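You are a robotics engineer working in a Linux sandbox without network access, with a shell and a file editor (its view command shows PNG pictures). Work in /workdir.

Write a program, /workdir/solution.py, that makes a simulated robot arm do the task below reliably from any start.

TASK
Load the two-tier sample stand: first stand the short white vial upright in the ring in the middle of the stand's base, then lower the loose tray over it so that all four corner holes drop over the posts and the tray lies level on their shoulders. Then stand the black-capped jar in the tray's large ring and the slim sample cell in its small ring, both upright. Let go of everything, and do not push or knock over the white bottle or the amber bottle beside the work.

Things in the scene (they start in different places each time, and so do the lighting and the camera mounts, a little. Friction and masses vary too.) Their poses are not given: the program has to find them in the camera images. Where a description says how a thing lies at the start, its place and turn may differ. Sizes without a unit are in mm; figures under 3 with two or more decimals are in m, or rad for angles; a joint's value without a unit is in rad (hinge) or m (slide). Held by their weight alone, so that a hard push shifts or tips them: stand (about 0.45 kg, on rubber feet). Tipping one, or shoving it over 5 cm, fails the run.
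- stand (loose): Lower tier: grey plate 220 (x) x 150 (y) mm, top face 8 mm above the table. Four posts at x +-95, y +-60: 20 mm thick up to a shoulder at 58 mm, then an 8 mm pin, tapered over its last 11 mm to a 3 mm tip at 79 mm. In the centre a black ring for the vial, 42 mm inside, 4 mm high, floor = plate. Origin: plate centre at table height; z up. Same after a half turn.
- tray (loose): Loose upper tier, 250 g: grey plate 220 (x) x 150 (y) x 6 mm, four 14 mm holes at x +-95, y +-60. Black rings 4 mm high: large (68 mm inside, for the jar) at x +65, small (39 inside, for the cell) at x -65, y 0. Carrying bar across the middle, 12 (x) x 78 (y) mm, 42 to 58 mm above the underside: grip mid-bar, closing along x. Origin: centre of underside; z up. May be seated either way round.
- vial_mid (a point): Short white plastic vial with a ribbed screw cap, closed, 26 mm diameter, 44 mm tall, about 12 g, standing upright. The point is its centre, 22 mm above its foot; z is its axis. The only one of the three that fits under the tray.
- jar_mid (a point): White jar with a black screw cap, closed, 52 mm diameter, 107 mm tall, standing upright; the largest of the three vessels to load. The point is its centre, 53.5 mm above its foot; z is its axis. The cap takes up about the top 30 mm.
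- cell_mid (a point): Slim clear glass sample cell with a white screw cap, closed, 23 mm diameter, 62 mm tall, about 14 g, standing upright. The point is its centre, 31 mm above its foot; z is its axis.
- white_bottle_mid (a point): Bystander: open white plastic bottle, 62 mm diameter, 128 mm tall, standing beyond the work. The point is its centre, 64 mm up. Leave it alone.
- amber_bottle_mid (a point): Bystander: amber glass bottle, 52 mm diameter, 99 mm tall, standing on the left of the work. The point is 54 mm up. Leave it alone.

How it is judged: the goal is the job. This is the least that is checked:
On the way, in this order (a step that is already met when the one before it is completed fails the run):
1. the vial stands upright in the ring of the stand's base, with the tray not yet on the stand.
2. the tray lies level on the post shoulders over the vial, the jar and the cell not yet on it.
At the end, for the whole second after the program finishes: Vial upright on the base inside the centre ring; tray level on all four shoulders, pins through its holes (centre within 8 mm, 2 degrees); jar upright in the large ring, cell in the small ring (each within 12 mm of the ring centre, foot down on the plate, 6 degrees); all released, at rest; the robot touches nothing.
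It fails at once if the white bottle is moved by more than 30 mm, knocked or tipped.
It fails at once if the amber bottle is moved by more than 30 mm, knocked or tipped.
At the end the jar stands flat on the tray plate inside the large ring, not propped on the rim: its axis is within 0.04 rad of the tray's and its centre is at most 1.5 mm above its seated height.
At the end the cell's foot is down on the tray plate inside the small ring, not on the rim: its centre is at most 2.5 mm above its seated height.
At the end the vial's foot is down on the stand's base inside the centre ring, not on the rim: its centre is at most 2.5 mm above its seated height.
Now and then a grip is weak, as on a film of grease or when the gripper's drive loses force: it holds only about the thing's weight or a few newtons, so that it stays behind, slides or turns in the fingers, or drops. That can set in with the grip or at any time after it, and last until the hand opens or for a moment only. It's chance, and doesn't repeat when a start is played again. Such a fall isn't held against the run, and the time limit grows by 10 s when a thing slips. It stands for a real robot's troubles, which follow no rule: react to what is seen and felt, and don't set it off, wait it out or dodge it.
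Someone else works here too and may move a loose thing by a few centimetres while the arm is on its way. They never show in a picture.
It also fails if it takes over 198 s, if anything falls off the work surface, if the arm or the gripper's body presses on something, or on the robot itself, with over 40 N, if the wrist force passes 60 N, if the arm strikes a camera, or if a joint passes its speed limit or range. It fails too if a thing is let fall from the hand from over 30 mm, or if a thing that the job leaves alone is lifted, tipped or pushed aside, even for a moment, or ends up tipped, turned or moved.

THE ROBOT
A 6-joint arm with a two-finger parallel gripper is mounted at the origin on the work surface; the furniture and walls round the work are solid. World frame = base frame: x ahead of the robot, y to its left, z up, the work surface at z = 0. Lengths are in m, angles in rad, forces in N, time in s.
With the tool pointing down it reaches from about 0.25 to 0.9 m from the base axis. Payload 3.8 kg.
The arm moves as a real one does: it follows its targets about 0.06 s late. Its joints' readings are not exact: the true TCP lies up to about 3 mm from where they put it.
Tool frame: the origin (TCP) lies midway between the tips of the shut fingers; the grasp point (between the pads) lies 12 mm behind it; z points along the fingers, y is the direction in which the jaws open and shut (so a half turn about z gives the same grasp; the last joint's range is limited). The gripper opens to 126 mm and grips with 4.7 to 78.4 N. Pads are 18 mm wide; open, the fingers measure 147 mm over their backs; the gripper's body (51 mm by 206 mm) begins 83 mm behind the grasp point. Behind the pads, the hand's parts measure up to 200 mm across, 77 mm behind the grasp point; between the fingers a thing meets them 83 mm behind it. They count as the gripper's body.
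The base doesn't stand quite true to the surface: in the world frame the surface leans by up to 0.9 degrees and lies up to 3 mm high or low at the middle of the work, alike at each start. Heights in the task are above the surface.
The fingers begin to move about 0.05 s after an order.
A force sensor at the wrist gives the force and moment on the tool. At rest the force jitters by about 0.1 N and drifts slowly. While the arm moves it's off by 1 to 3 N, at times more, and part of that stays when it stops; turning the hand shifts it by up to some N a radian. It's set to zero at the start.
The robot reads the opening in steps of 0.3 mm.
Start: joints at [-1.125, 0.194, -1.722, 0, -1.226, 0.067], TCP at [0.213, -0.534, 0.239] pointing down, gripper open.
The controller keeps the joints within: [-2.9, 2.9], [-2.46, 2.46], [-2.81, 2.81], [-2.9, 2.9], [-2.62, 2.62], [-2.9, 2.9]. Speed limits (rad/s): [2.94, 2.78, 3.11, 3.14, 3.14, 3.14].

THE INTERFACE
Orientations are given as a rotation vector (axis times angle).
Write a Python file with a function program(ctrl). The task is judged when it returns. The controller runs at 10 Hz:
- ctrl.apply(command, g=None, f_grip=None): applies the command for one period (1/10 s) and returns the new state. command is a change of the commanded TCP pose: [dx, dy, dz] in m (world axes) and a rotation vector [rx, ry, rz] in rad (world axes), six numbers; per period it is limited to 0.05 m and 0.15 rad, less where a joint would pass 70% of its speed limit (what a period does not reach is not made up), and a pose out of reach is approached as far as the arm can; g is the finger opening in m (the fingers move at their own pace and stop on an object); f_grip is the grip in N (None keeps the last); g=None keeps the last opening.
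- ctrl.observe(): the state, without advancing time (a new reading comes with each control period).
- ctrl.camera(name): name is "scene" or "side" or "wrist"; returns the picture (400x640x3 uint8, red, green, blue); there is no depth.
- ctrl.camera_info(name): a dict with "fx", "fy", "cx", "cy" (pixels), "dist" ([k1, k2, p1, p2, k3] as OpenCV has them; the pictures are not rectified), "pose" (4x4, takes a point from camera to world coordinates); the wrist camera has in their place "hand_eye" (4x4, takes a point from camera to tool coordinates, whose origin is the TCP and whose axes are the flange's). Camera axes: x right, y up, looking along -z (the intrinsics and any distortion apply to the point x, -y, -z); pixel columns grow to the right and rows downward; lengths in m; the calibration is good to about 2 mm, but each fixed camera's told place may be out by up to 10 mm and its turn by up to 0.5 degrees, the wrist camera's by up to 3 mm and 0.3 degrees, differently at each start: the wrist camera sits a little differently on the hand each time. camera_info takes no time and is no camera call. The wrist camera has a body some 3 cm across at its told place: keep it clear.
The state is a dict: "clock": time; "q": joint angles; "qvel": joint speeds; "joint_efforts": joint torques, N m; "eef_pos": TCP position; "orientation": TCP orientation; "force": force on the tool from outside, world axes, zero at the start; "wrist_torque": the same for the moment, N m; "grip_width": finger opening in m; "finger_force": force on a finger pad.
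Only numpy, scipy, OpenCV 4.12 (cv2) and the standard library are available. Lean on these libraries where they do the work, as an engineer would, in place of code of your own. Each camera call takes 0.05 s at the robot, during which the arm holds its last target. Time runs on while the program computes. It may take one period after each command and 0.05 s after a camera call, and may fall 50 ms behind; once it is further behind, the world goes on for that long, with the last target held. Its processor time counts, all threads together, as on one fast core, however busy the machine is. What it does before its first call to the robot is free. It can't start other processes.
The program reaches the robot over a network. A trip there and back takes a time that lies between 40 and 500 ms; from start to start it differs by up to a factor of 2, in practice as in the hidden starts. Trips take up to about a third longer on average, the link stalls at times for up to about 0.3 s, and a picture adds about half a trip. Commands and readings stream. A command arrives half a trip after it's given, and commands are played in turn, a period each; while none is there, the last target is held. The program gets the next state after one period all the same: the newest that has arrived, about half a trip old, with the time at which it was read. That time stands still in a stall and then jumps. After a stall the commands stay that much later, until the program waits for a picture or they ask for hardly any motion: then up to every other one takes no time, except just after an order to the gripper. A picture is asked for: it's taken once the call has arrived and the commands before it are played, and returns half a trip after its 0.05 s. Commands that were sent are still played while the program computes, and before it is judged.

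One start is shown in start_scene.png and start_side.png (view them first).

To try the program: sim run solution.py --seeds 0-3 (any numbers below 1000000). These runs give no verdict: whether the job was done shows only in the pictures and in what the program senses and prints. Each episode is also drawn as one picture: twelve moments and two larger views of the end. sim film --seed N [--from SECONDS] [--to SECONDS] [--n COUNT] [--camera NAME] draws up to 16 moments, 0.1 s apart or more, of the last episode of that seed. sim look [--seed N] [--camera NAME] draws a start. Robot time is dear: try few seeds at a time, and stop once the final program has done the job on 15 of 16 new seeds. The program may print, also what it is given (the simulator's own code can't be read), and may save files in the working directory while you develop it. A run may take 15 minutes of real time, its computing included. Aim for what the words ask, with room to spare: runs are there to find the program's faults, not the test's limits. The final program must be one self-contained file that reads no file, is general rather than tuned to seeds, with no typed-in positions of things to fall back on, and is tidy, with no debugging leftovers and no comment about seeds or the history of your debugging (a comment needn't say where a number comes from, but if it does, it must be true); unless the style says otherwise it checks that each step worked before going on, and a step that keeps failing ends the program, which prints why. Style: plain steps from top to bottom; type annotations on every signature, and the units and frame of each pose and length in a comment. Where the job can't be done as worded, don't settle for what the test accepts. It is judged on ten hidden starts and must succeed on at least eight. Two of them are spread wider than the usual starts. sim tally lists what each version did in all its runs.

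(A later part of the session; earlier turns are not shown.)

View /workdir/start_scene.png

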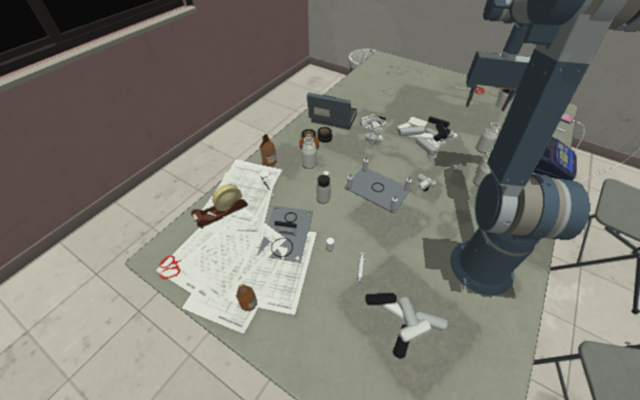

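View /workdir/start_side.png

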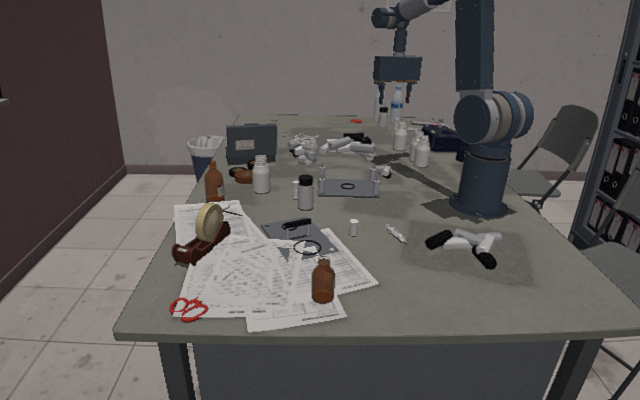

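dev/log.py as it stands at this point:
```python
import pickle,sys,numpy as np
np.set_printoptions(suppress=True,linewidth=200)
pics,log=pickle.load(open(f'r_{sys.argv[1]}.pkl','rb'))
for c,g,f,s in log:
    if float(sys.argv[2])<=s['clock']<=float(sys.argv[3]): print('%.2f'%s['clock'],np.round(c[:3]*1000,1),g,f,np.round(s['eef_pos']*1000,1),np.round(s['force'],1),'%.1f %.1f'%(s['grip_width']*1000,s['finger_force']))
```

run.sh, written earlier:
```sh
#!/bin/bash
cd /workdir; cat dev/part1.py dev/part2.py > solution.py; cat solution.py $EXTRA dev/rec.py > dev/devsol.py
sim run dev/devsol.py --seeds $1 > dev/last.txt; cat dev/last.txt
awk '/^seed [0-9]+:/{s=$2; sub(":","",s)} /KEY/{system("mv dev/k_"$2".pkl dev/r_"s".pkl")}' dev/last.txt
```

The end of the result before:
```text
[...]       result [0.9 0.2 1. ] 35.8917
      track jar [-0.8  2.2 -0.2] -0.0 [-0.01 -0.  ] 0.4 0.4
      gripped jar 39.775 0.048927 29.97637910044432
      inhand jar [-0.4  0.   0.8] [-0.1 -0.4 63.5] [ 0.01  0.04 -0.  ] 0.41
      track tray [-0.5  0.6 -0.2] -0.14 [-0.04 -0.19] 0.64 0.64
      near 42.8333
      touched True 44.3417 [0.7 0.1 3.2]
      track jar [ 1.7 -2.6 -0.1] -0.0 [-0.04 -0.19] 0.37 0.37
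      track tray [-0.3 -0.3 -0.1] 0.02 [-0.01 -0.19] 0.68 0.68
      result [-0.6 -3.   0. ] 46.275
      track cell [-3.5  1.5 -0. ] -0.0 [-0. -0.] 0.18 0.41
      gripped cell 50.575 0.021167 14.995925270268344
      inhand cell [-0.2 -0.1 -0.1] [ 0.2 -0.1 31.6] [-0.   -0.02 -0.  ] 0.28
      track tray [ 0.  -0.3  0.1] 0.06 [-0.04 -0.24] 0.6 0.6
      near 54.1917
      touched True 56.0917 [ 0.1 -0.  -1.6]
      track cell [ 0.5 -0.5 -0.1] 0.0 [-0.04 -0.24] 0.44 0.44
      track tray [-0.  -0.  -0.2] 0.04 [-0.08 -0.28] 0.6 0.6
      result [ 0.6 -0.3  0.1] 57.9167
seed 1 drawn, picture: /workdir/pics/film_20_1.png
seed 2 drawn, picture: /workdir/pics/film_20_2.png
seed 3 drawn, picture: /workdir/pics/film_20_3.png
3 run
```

```bash
cd /workdir/dev; python3 log.py 2 32 40; echo; python3 log.py 3 39.5 45.5;  cd ..; sim film --seed 2 --from 35 --to 39 --n 8 --camera wrist
```

View /workdir/pics/film_20_3.png

```text
32.05 [0. 0. 0.] None None [523.4 414.8  32.4] [-0.6  1.6  0. ] 34.4 0.0
32.15 [0. 0. 0.] None None [523.4 414.8  32.4] [-0.6  1.6 -0. ] 15.3 0.0
32.25 [0. 0. 0.] None None [523.4 414.8  32.4] [-0.5  1.2  0.6] 11.5 40.0
32.35 [0. 0. 0.] None None [523.4 414.8  32.4] [-0.6  1.3  0.7] 11.5 40.0
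32.45 [0. 0. 7.] None None [523.4 414.8  32.4] [-0.5  1.3  0.7] 11.5 40.0
32.48 [ 0.  0. 14.] None None [523.4 414.8  32.4] [-0.5  1.3  0.7] 11.5 40.0
32.65 [ 0.  0. 21.] None None [522.7 414.2  34.9] [-0.6  1.5 -3.3] 11.5 40.0
32.74 [ 0.1 -1.3 26.6] None None [520.1 411.9  41.6] [-1.2  0.7 -3.9] 11.5 40.0
32.85 [ 0.8 -8.3 26.6] None None [519.6 411.4  62.7] [-1.9  2.4 -2.6] 11.5 40.0
32.95 [  1.5 -15.3  19.6] None None [520.5 412.3  89.8] [-2.   2.6 -3.5] 11.5 40.0
33.04 [  2.1 -22.3  12.6] None None [521.6 409.2 115.9] [-1.   2.2 -1.4] 11.5 40.0
33.15 [  2.8 -29.2   5.6] None None [525.  397.8 143.1] [-1.1  1.8 -0.1] 11.5 40.0
33.25 [  3.3 -34.8   0. ] None None [529.7 379.9 160.8] [ 0.1  1.  -1.9] 11.5 40.0
33.35 [  3.3 -34.8   0. ] None None [532.3 352.6 168.3] [ 1.5  4.  -1.8] 11.5 40.0
33.45 [  3.3 -34.8   0. ] None None [533.  317.3 169.1] [-0.7  1.8 -0.5] 11.5 40.0
33.55 [  3.3 -34.8   0. ] None None [534.7 280.5 167.7] [-2.4  0.7 -1.3] 11.5 40.0
33.65 [  3.3 -34.8   0. ] None None [538.  245.3 167.5] [-1.9  2.5 -2.6] 11.5 40.0
33.75 [  3.3 -34.8   0. ] None None [541.7 210.7 167.7] [-0.5  0.9 -3.2] 11.5 40.0
33.85 [  3.3 -34.8   0. ] None None [545.1 176.  167.8] [-3.6  1.6 -2.8] 11.5 40.0
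33.95 [  3.3 -34.8   0. ] None None [548.5 141.2 167.9] [-1.2 -0.1 -2.7] 11.5 40.0
34.05 [  3.3 -34.8   0. ] None None [552.  106.4 167.9] [-0.6  1.8 -0.4] 11.5 40.0
34.15 [  3.3 -34.8   0. ] None None [555.4  71.7 168. ] [-1.1  2.5  0. ] 11.5 40.0
34.25 [  3.3 -34.8   0. ] None None [558.6  36.8 168. ] [ 1.6  0.3 -1.6] 11.5 40.0
34.35 [  3.3 -34.8   0. ] None None [559.8   1.8 168. ] [-3.2  2.1  0. ] 11.5 40.0
34.45 [  3.3 -34.8   0. ] None None [562.8 -32.9 169.1] [-1.   1.1 -2.1] 11.5 40.0
34.47 [  2.9 -30.4  -4.5] None None [563.5 -38.7 169.3] [-1.7  1.7 -2.9] 11.5 40.0
34.65 [  2.2 -23.4  -4.5] None None [ 572.5 -102.6  170. ] [-0.2 -0.8 -1.7] 11.5 40.0
34.75 [  1.6 -16.5  -4.5] None None [ 575.3 -130.4  168.3] [-2.   1.7 -2.2] 11.5 40.0
34.84 [ 0.9 -9.5 -4.5] None None [ 576.3 -154.6  163.9] [-1.7  0.4 -1.5] 11.5 40.0
34.95 [ 0.2 -2.5 -4.5] None None [ 576.8 -176.6  158.4] [-2.   0.9 -2.2] 11.5 40.0
35.05 [0. 0. 0.] None None [ 577.8 -189.5  153.7] [-2.1  0.3 -2.9] 11.5 40.0
35.15 [0. 0. 0.] None None [ 579.2 -195.3  148.9] [-1.5  0.4 -2.6] 11.5 40.0
35.89 [ 0.5  1.6 -1.7] None 12 [ 581.2 -196.4  143.8] [-1.4  1.6 -2.2] 11.5 40.0
36.00 [ 0.9  3.2 -3.5] None None [ 581.6 -196.5  143.6] [-1.4  1.5 -1.7] 11.8 12.0
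36.09 [ 1.4  4.8 -5.2] None None [ 583.1 -196.6  142.5] [-2.3  1.4 -2.4] 11.8 12.0
36.20 [ 1.6  5.6 -6.1] None None [ 586.6 -193.4  139.8] [-0.7  1.3 -1. ] 11.8 12.0
36.29 [ 1.6  5.6 -6.1] None None [ 587.7 -187.6  134.1] [-2.1  1.6 -2.3] 11.8 12.0
36.40 [ 1.2  4.  -4.3] None None [ 587.6 -179.6  125.6] [-1.5  1.1 -3.3] 11.8 12.0
36.49 [ 0.7  2.4 -2.6] None None [ 588.  -173.8  119.5] [-2.4  1.4 -2.8] 11.8 12.0
36.60 [ 0.2  0.8 -0.9] None None [ 588.9 -169.6  115.2] [-1.2  1.7 -2.6] 11.8 12.0
36.69 [ 0.  0. -1.] None None [ 589.6 -168.   113.6] [-1.8  1.7 -2.2] 11.8 12.0
36.80 [ 0.  0. -2.] None None [ 589.9 -167.8  113.2] [-1.4  1.6 -2.2] 11.8 12.0
36.90 [ 0.  0. -3.] None None [ 590.2 -167.8  112.3] [-1.5  1.5 -2.2] 11.8 12.0
37.00 [ 0.  0. -3.] None None [ 590.1 -167.8  109.8] [-1.4  2.  -2. ] 11.8 12.0
37.10 [-0.  0. -3.] None None [ 589.8 -167.7  106.3] [-0.7  1.2 -1.9] 11.8 12.0
37.20 [ 0.  0. -3.] None None [ 589.5 -167.7  103. ] [-1.9  1.1 -2.6] 11.8 12.0
37.30 [ 0.  0. -3.] None None [ 589.5 -167.7  100. ] [-1.4  1.2 -2. ] 11.8 12.0
37.40 [ 0.  0. -3.] None None [ 589.6 -167.7   97.1] [-1.7  2.  -2.1] 11.8 12.0
37.49 [ 0.   0.  -2.7] None None [ 589.7 -167.7   94.4] [-1.3  1.4 -2.2] 11.8 12.0
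37.60 [ 0.   0.  -1.7] None None [ 589.6 -167.7   91.2] [-1.1  1.3 -1.9] 11.8 12.0
37.70 [ 0.   0.  -0.7] None None [ 589.6 -167.7   89.3] [-5.2  2.6 17.9] 11.8 12.0

39.58 [0. 0. 0.] None None [601.9 140.   63.6] [ 0.1 -0.1  0. ] 55.5 0.0
39.67 [0. 0. 0.] None None [601.9 140.2  63.6] [ 0.2 -0.6  2.1] 48.9 30.0
39.77 [0. 0. 0.] None None [601.9 140.2  63.6] [ 0.3 -0.7  2. ] 48.9 30.0
39.88 [0. 0. 7.] None None [601.9 140.2  63.6] [ 0.3 -0.7  2. ] 48.9 30.0
39.98 [ 0.  0. 14.] None None [601.8 140.2  63.6] [ 0.4 -0.  -1.2] 48.9 30.0
40.08 [ 0.  0. 21.] None None [598.  139.1  68.7] [-0.6 -0.4 -3.1] 48.9 30.0
40.17 [ 0.  0. 28.] None None [596.8 138.7  85.8] [-0.8 -1.9 -1.8] 48.9 30.0
40.27 [-1.1  3.3 30.1] None None [598.2 139.2 109. ] [-0.2  1.3 -2.1] 48.9 30.0
40.38 [-2.6  7.9 23.1] None None [599.  140.3 141.4] [-1.2 -0.4 -1.9] 48.9 30.0
40.48 [-4.1 12.6 16.1] None None [599.1 145.2 171. ] [ 1.1 -0.4 -0.5] 48.9 30.0
40.57 [-5.6 17.2  9.1] None None [597.4 154.  191.3] [-2.1 -1.6  0.2] 48.9 30.0
40.67 [-7.1 21.9  2.1] None None [593.1 167.9 205.2] [-0.1 -1.6  0.9] 48.9 30.0
40.77 [-7.5 23.3  0. ] None None [587.1 186.4 211.9] [-0.7 -0.   0.5] 48.9 30.0
40.88 [-7.5 23.3  0. ] None None [578.7 210.7 212.9] [0.1 0.9 2.1] 48.9 30.0
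40.98 [-7.5 23.3  0. ] None None [570.6 234.2 214. ] [ 0.7 -0.1  0.4] 48.9 30.0
41.08 [-7.  21.7 -2.3] None None [563.4 257.7 216.4] [-2.1  1.1 -0.6] 48.9 30.0
41.17 [-5.5 17.1 -2.5] None None [556.4 280.7 216.9] [0.5 0.  0.4] 48.9 30.0
41.27 [-4.  12.4 -2.5] None None [550.5 296.7 214.9] [ 0.3  0.1 -0.1] 48.9 30.0
41.37 [-2.5  7.7 -2.5] None None [545.8 308.4 212.4] [-0.6 -1.8 -0.8] 48.9 30.0
41.47 [-1.   3.1 -2.5] None None [540.8 321.1 209.8] [-0.8 -0.1 -0.5] 48.9 30.0
41.57 [ 0.   0.  -0.1] None None [537.9 329.8 207.1] [-0.5  1.6 -0.3] 48.9 30.0
41.67 [0. 0. 0.] None None [537.6 334.3 203.7] [-1.5  0.6 -1.8] 48.9 30.0
41.77 [0. 0. 0.] None None [537.7 334.6 202.1] [-0.5 -0.2 -1.1] 48.9 30.0
42.13 [-0.   0.  -2.4] None 10 [538.8 335.3 202.3] [-0.5  0.2 -0.6] 48.9 30.0
42.24 [-0.   0.  -4.8] None None [539.3 335.7 201.8] [-0.8  0.3 -0.7] 49.3 10.0
42.33 [-0.   0.  -7.2] None None [540.7 336.7 200.4] [-0.8  0.2 -0.6] 49.3 10.0
42.44 [-0.   0.1 -8.9] None None [542.4 337.9 195.8] [ 0.1  0.4 -0.1] 47.9 9.7
42.54 [-0.   0.1 -8.9] None None [541.2 337.  186.4] [-0.9 -0.4  0.2] 47.9 9.7
42.63 [-0.   0.  -6.5] None None [539.7 336.  176.3] [-1.7  0.6 -0. ] 47.9 9.7
42.73 [-0.   0.  -4.1] None None [538.8 335.3 166.9] [-0.6 -0.8 -1.1] 47.9 9.7
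42.83 [-0.   0.  -1.7] None None [538.7 335.2 160.9] [-0.6 -0.2 -1.3] 47.9 9.7
42.94 [ 0.  0. -1.] None None [538.9 335.4 157.9] [-0.8  0.5 -1. ] 47.9 9.7
43.04 [ 0.  0. -2.] None None [539.1 335.5 157.2] [-0.8  0.1 -1. ] 47.9 9.7
43.14 [ 0.  0. -3.] None None [539.4 335.8 156.5] [-0.3  0.3 -0.4] 47.9 9.7
43.23 [ 0.  0. -3.] None None [539.5 335.8 154.4] [-0.4  0.2 -0.4] 47.9 9.7
43.33 [ 0.  0. -3.] None None [539.1 335.5 150.9] [-0.7  0.1 -0.8] 47.9 9.7
43.44 [ 0.  0. -3.] None None [538.9 335.4 147.3] [-0.8 -0.4 -0.6] 47.9 9.7
43.54 [ 0.  0. -3.] None None [539.  335.4 144.5] [-0.2  0.6 -1. ] 47.9 9.7
43.63 [ 0.  0. -2.] None None [539.  335.4 141.8] [ 0.  -0.1 -0.7] 47.9 9.7
43.74 [ 0.  0. -1.] None None [538.9 335.4 138.7] [-0.8  0.2 -0.4] 47.9 9.7
43.84 [ 0.  0. -0.] None None [538.8 335.3 136.9] [-0.8  0.1 -1. ] 47.9 9.7
43.93 [ 0.   0.  -0.3] None None [538.9 335.3 136.3] [-0.7  0.3 -0.9] 47.9 9.7
44.04 [ 0.   0.  -0.7] None None [539.1 335.  136.3] [-0.5  0.1 -0.9] 47.9 9.7
44.14 [ 0.  0. -1.] None None [539.6 334.9 136.3] [-0.7  0.3 -0.8] 47.9 9.7
44.24 [ 0.  0. -1.] None None [539.9 335.1 136.2] [-0.5  0.4 -0.2] 47.9 9.7
44.34 [ 0.  0. -1.] None None [540.  335.1 135.5] [-2.3 -0.5 16.1] 47.9 11.3
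44.44 [0. 0. 0.] 0.078 None [540.1 335.2 135.3] [-3.8 -2.2 21.5] 47.9 11.9
44.54 [0. 0. 0.] None None [540.1 335.3 134.5] [-1.7  0.1 -1.8] 50.7 0.0
44.64 [0. 0. 0.] None None [539.6 334.9 132.8] [-0.   0.5  0.3] 68.7 0.0
44.73 [0. 0. 0.] None None [539.2 334.6 132.1] [-0.6  0.  -0.2] 76.7 0.0
44.83 [0. 0. 0.] None None [539.2 334.6 132.1] [-0.4  0.3  0. ] 77.7 0.0
44.93 [0. 0. 3.] None None [539.2 334.6 132.2] [-0.6  0.2 -0.1] 78.1 0.0
45.03 [0. 0. 6.] None None [539.2 334.6 132.1] [-0.6  0.4 -0. ] 78.1 0.0
45.13 [0. 0. 9.] None None [538.8 334.3 132.2] [ 0.6  0.8 -0.8] 78.1 0.0
45.23 [ 0.  0. 12.] None None [535.6 332.1 134.9] [-0.2 -0.9 -1.6] 78.1 0.0
45.34 [ 0.  0. 15.] None None [536.6 332.8 148. ] [-0.3  0.2 -0.5] 78.1 0.0
45.44 [ 0.   0.  12.8] None None [538.5 334.2 164.9] [-0.3  0.6  0.6] 78.1 0.0
picture: /workdir/pics/part_1_2.png
```

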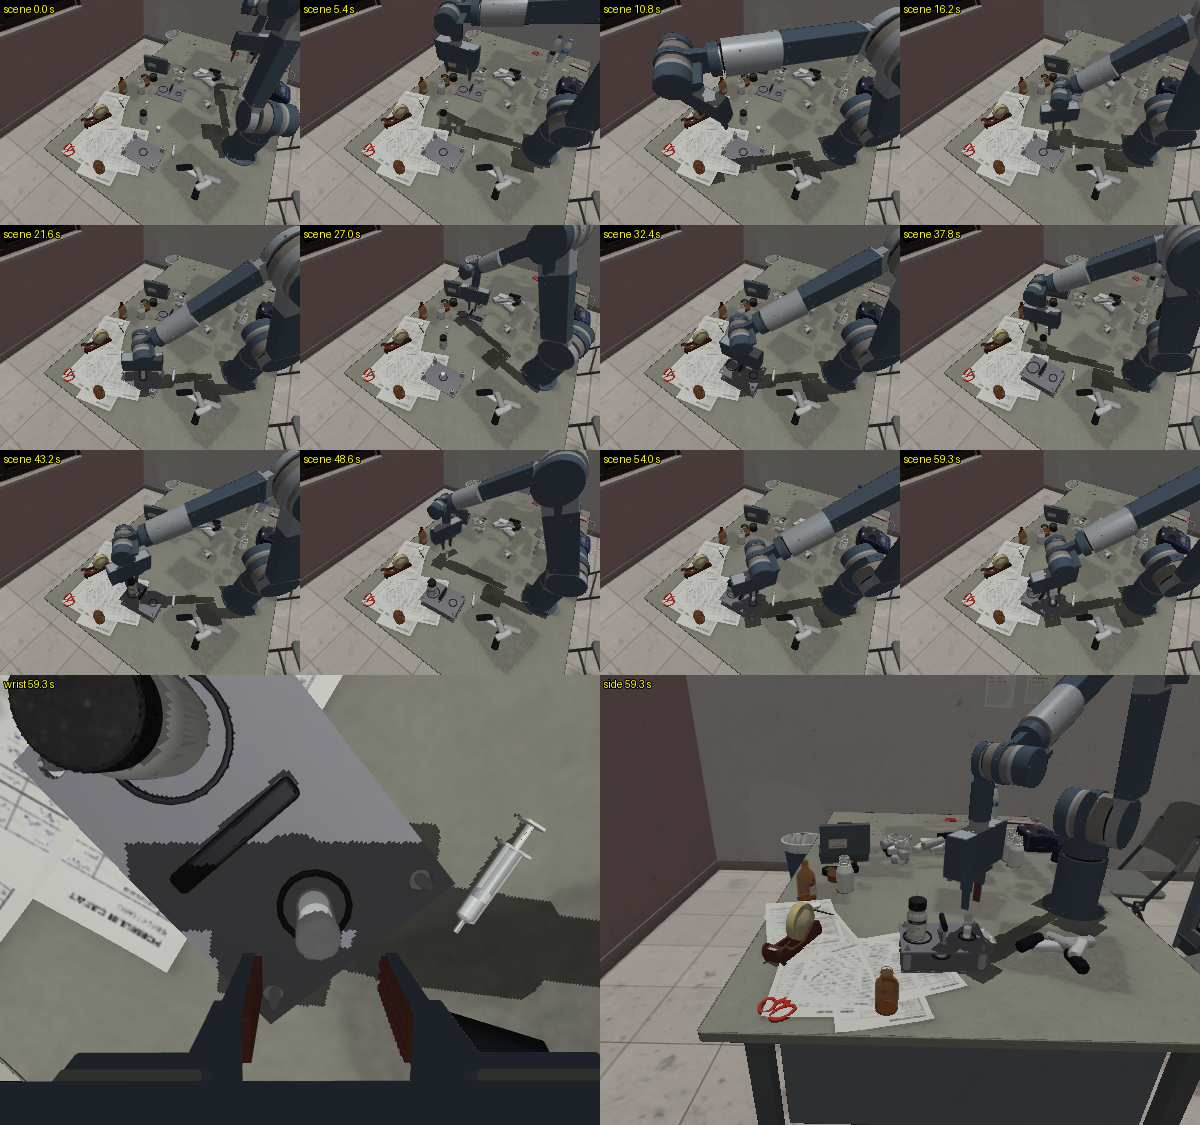

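View /workdir/pics/part_1_2.png

View /workdir/pics/film_20_2.png

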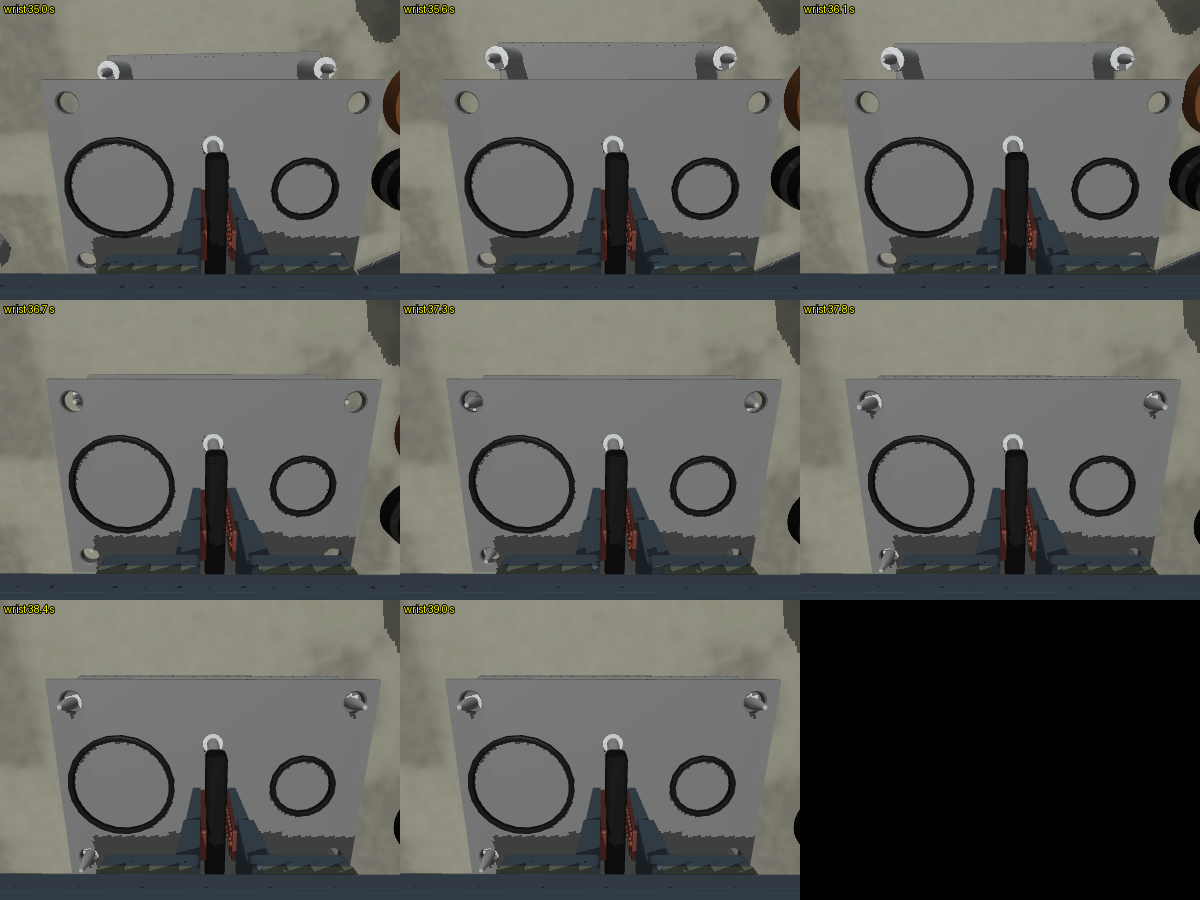

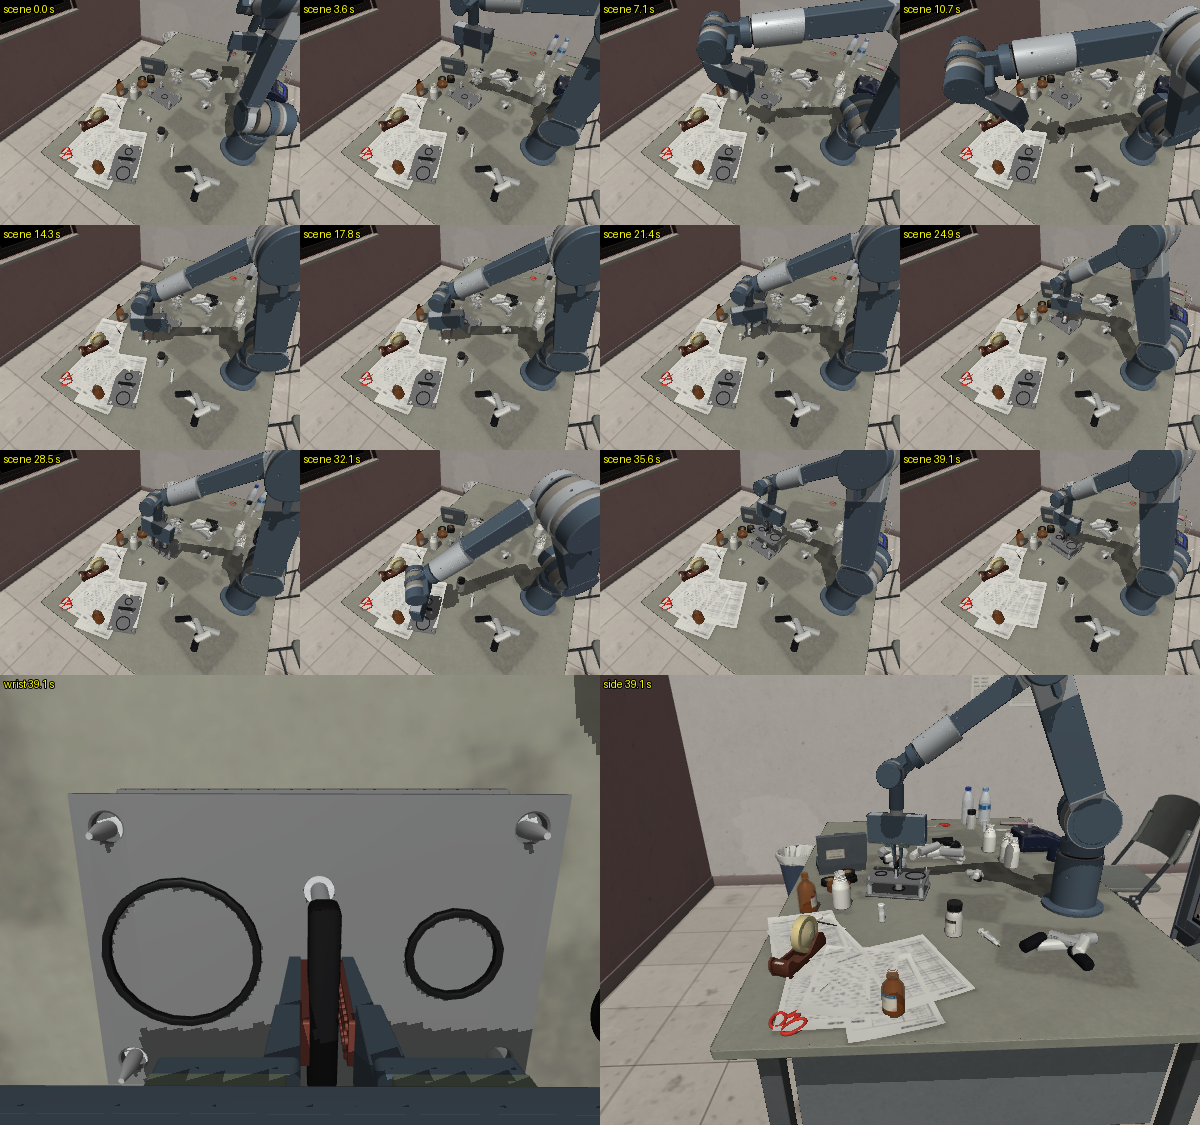

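```bash
cd /workdir; sim film --seed 2 --from 35.6 --to 36.7 --n 12 --camera wrist
```

View /workdir/pics/part_2_2.png

```text
picture: /workdir/pics/part_2_2.png
```

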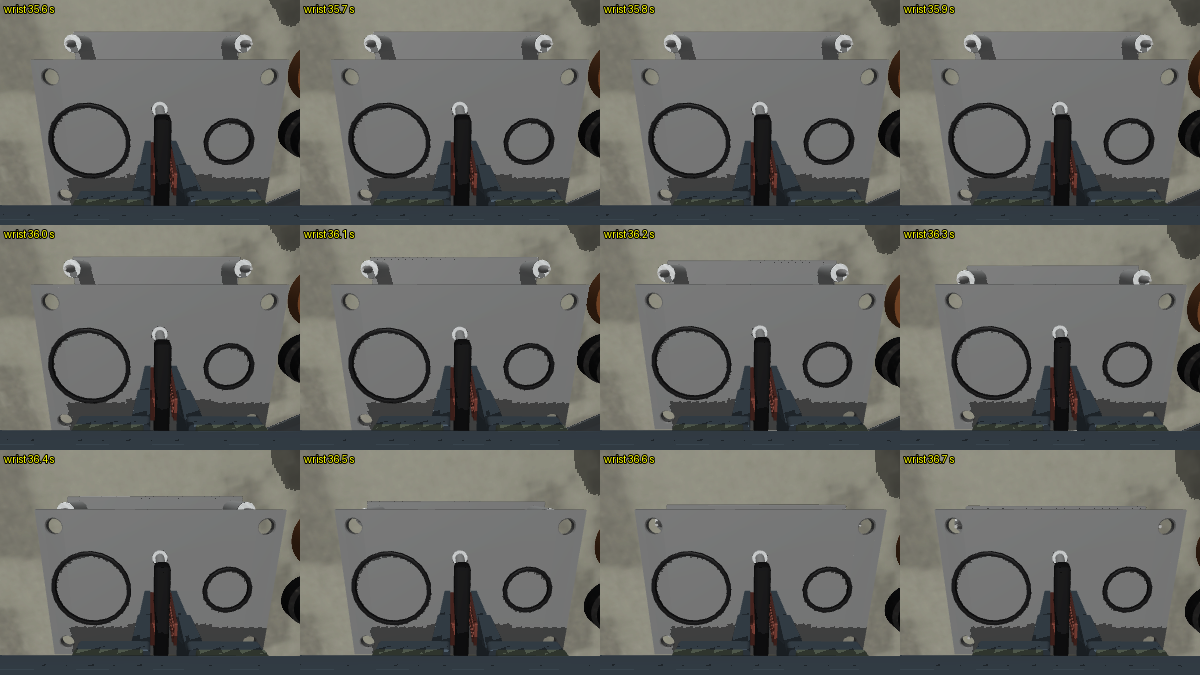

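```bash
cd /workdir/dev; cat > x_lay.py <<'E'

HANDLING[JAR]=Handling(0.048,0.083,0.107,0.026,14,14)
def program(ctrl):
    cv2.setNumThreads(1)
    arm=Arm(ctrl); scene=survey(arm)
    spots=[]
    for shape,spot,yaw in ((VIAL,(.40,-.02),1.2),(CELL,(.44,.06),-1.0),(JAR,(.56,.03),1.5)):
        for k in range(3):
            p0=scene[shape]
            try:
                held=pick(arm,scene,shape)
                z=HANDLING[shape].depth
                travel(arm,scene,pointing_down((*spot,z+.03),yaw),shape); break
            except StepFailed as e: print(e); scene[shape]=p0
        arm.look()
        arm.move([pointing_down((*spot,z*.8+.02),yaw,-.7)],.1); arm.look(); arm.order=(.08,None); arm.hold(.6)
        arm.move([nudged(arm.target,UP*.08),pointing_down((*spot,.2),yaw)]); arm.look()
        arm.move([pointing_down((*spot,.1 if shape is not JAR else .13),yaw)]); arm.look()
        arm.move([pointing_down((*spot,.1 if shape is not JAR else .13),yaw-np.sign(yaw)*1.6)]); arm.look()
        arm.move([nudged(arm.target,UP*.05)])
    arm.order=(.126,None)
    arm.move([nudged(arm.target,UP*.2)])
    for y in np.linspace(-0.3, 0.42, 5):
        arm.move([pointing_down((0.55, y, 0.36), -np.pi / 2, -0.15)]); arm.look()
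E
EXTRA=dev/x_lay.py ./run.sh 0,4 | grep -v "^    [a-z]"; mv r_0.pkl lay_0.pkl; mv r_4.pkl lay_4.pkl; python3 -c "
import cv2,numpy as np,pickle
for s in (0,4):
  p,l=pickle.load(open(f'lay_{s}.pkl','rb')); print(len(p))
  ims=[cv2.putText(cv2.convertScaleAbs(x[1][...,::-1],alpha=1.3),str(i),(5,20),0,.7,(0,0,255)) for i,x in enumerate(p)][6:]
  ims+=[ims[0]*0]*10
  cv2.imwrite(f't{s}.png',cv2.resize(np.vstack([np.hstack(ims[i:i+4]) for i in range(0,24,4)]),None,fx=.78,fy=.78,interpolation=cv2.INTER_AREA))
"
```

View /workdir/dev/t0.png

View /workdir/dev/t4.png

```text
seed 0: ran (66.33 s, 3.4 s of it while the program computed)
  peaks (forces smoothed over 0.04 s; joint_speed as a share of its limit): {'wrist_N': 2.83, 'joint_speed': 0.7}
  printed:
    KEY 196780
      track vial [-2.7  2.2  0. ] -0.0 [-0. -0.] 0.38 0.38
      gripped vial 18.9 0.024637 14.990185330603651
      track cell [-0.4  0.8 -0.1] -0.0 [ 0. -0.] 0.4 0.4
      gripped cell 33.05 0.021167 14.990961683565729
      track jar [-2.4  1.9 -0.2] 0.0 [-0. -0.] 0.36 0.36
      gripped jar 46.225 0.044069 13.980404298054054
seed 4: stopped at 17.81 s: the program stopped with an error, or used up its computing time (17.81 s, 3.84 s of it while the program computed)
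  peaks (forces smoothed over 0.04 s; joint_speed as a share of its limit): {'wrist_N': 1.59, 'joint_speed': 0.33}
  printed:
    Traceback (most recent call last):
      File "/workdir/dev/devsol.py", line 755, in program
        try: _program(r)
             ~~~~~~~~^^^
      File "/workdir/dev/devsol.py", line 732, in program
        arm.move([pointing_down((*spot,z*.8+.02),yaw,-.7)],.1); arm.look(); arm.order=(.08,None); arm.hold(.6)
                                       ^
    UnboundLocalError: cannot access local variable 'z' where it is not associated with a value
    KEY 207733
      track vial [-1.   1.1  0. ] -0.0 [-0. -0.] 0.3 0.3
      track vial [-0.6  0.4  0. ] -0.0 [-0. -0.] 0.28 0.28
      track vial [-0.5  0.4  0. ] -0.0 [-0. -0.] 0.28 0.28
seed 0 drawn, picture: /workdir/pics/film_22_0.png
seed 4 drawn, picture: /workdir/pics/film_22_4.png
2 run
29
10
Traceback (most recent call last):
  File "<string>", line 7, in <module>
    cv2.imwrite(f't{s}.png',cv2.resize(np.vstack([np.hstack(ims[i:i+4]) for i in range(0,24,4)]),None,fx=.78,fy=.78,interpolation=cv2.INTER_AREA))
                                                  ~~~~~~~~~^^^^^^^^^^^^
ValueError: need at least one array to concatenate
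```

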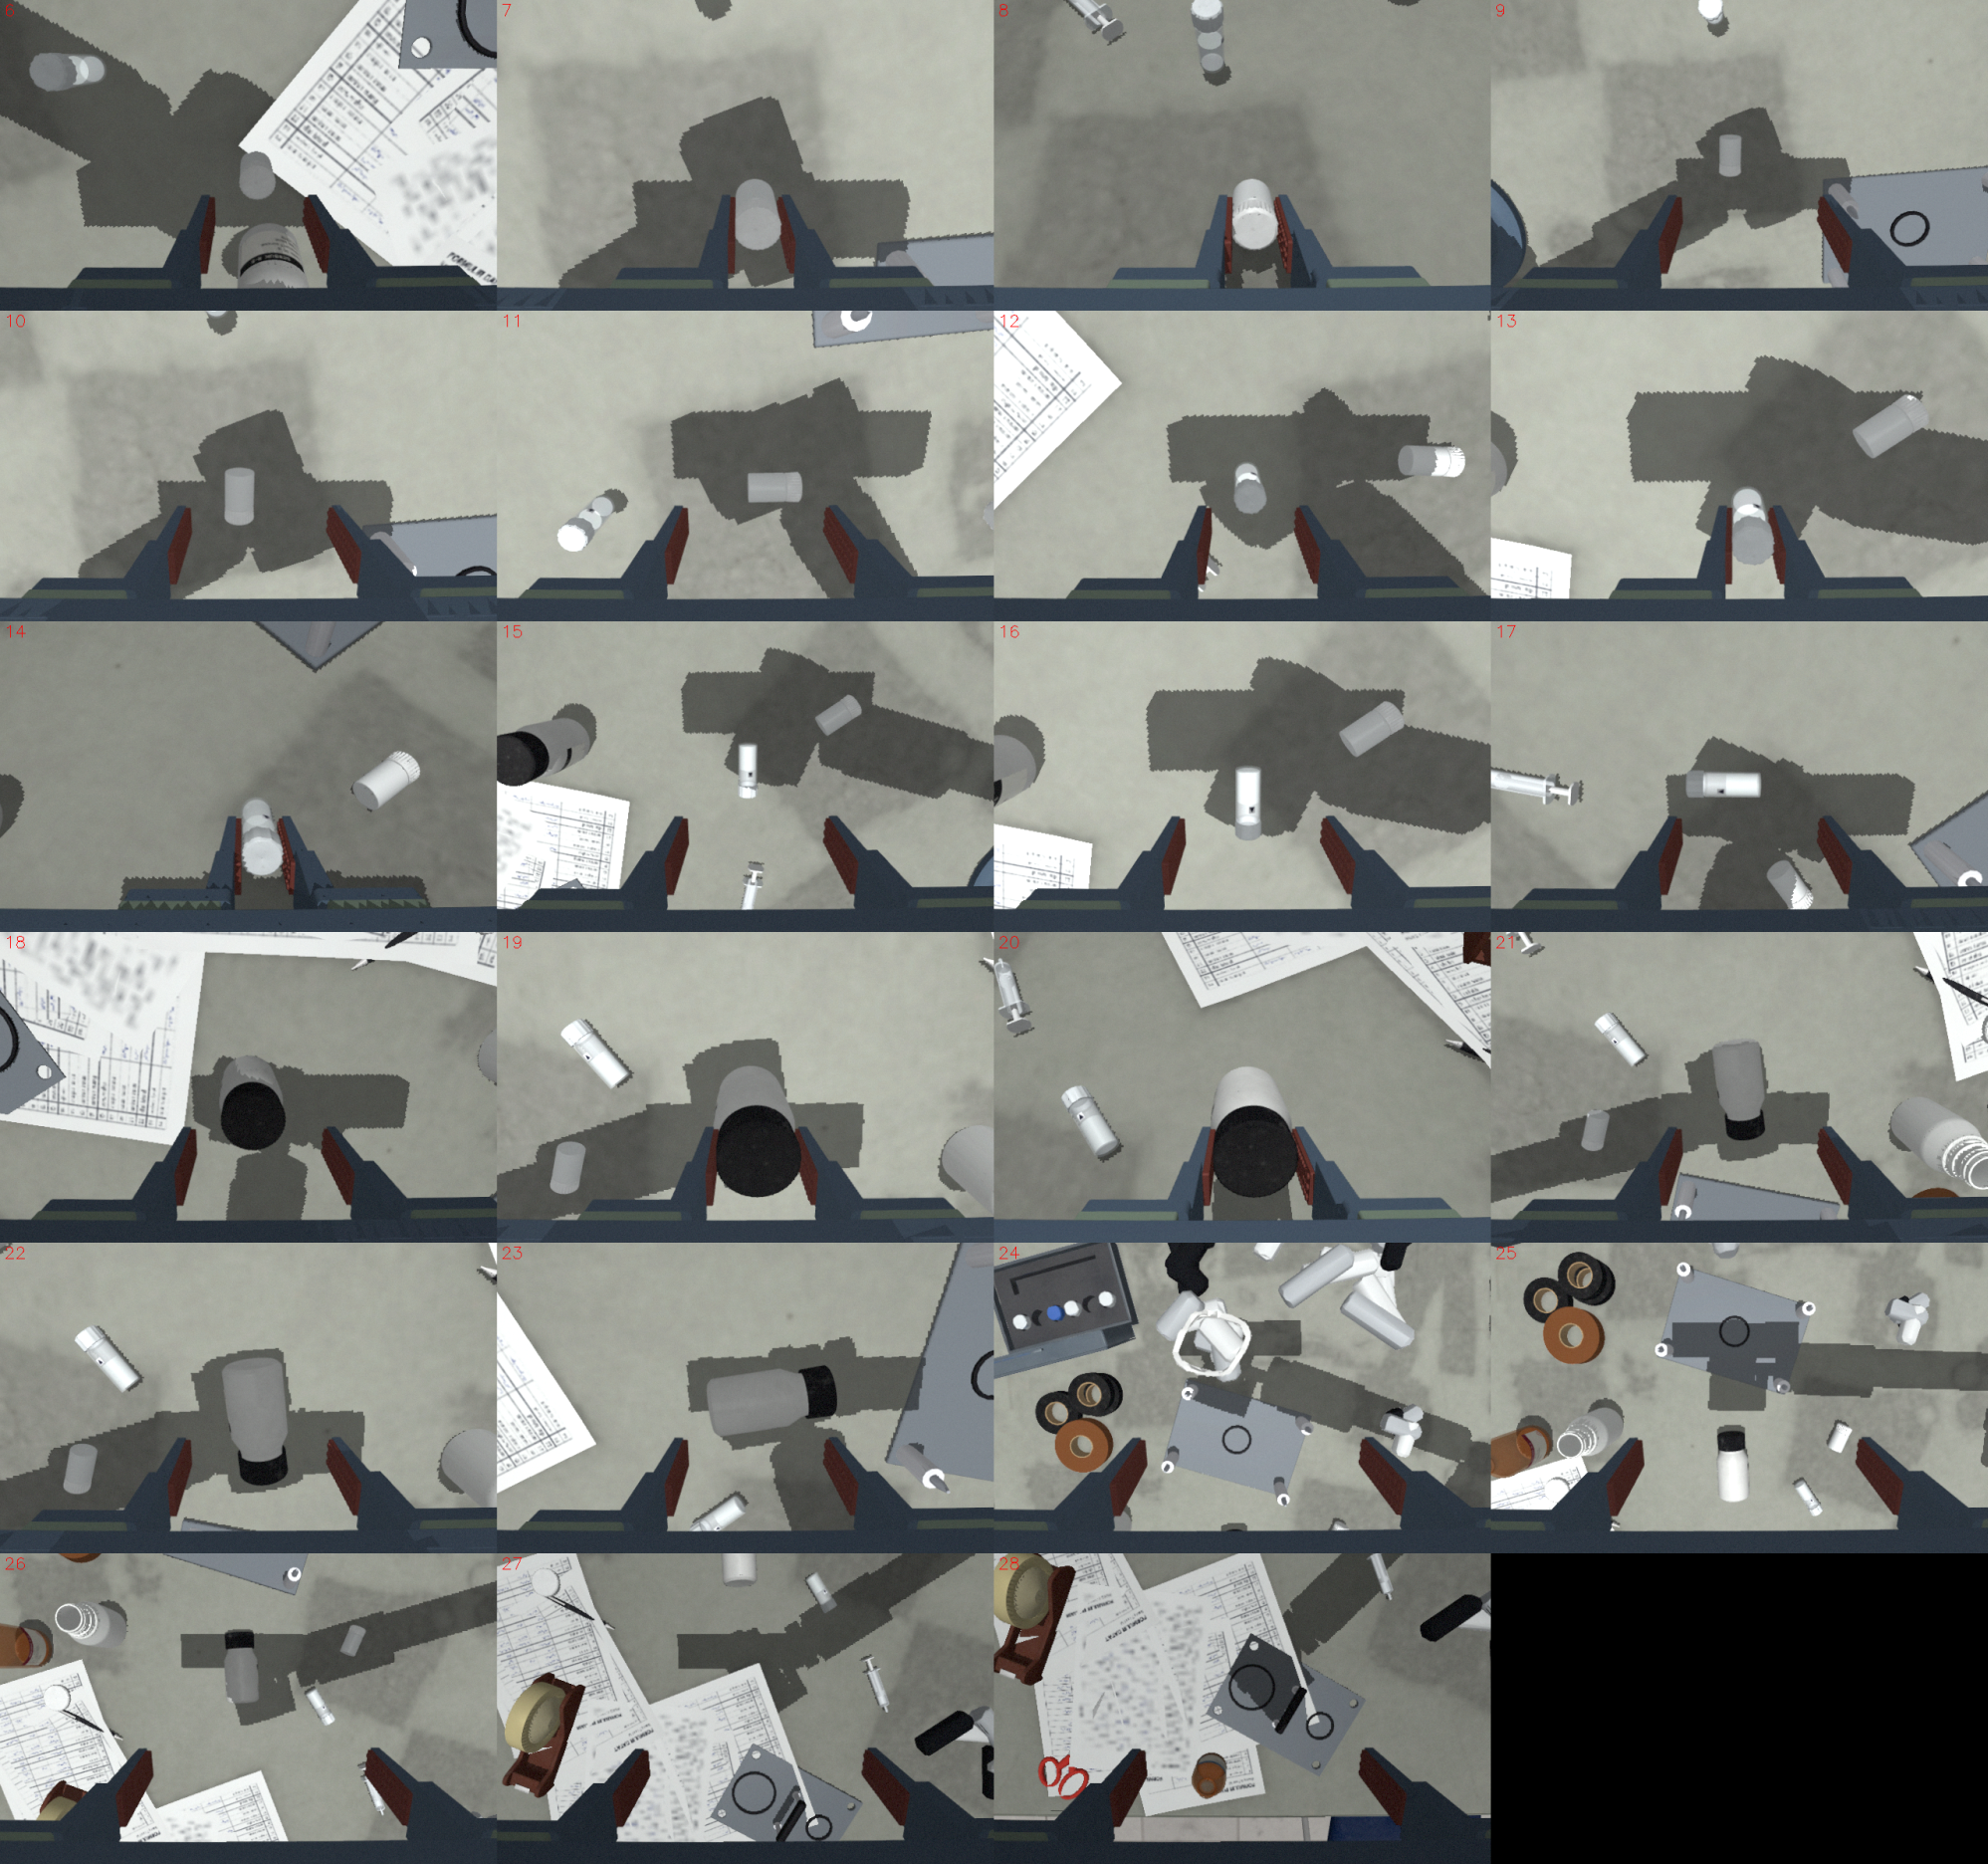

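```text
The path /workdir/dev/t4.png does not exist. Please provide a valid path.
```

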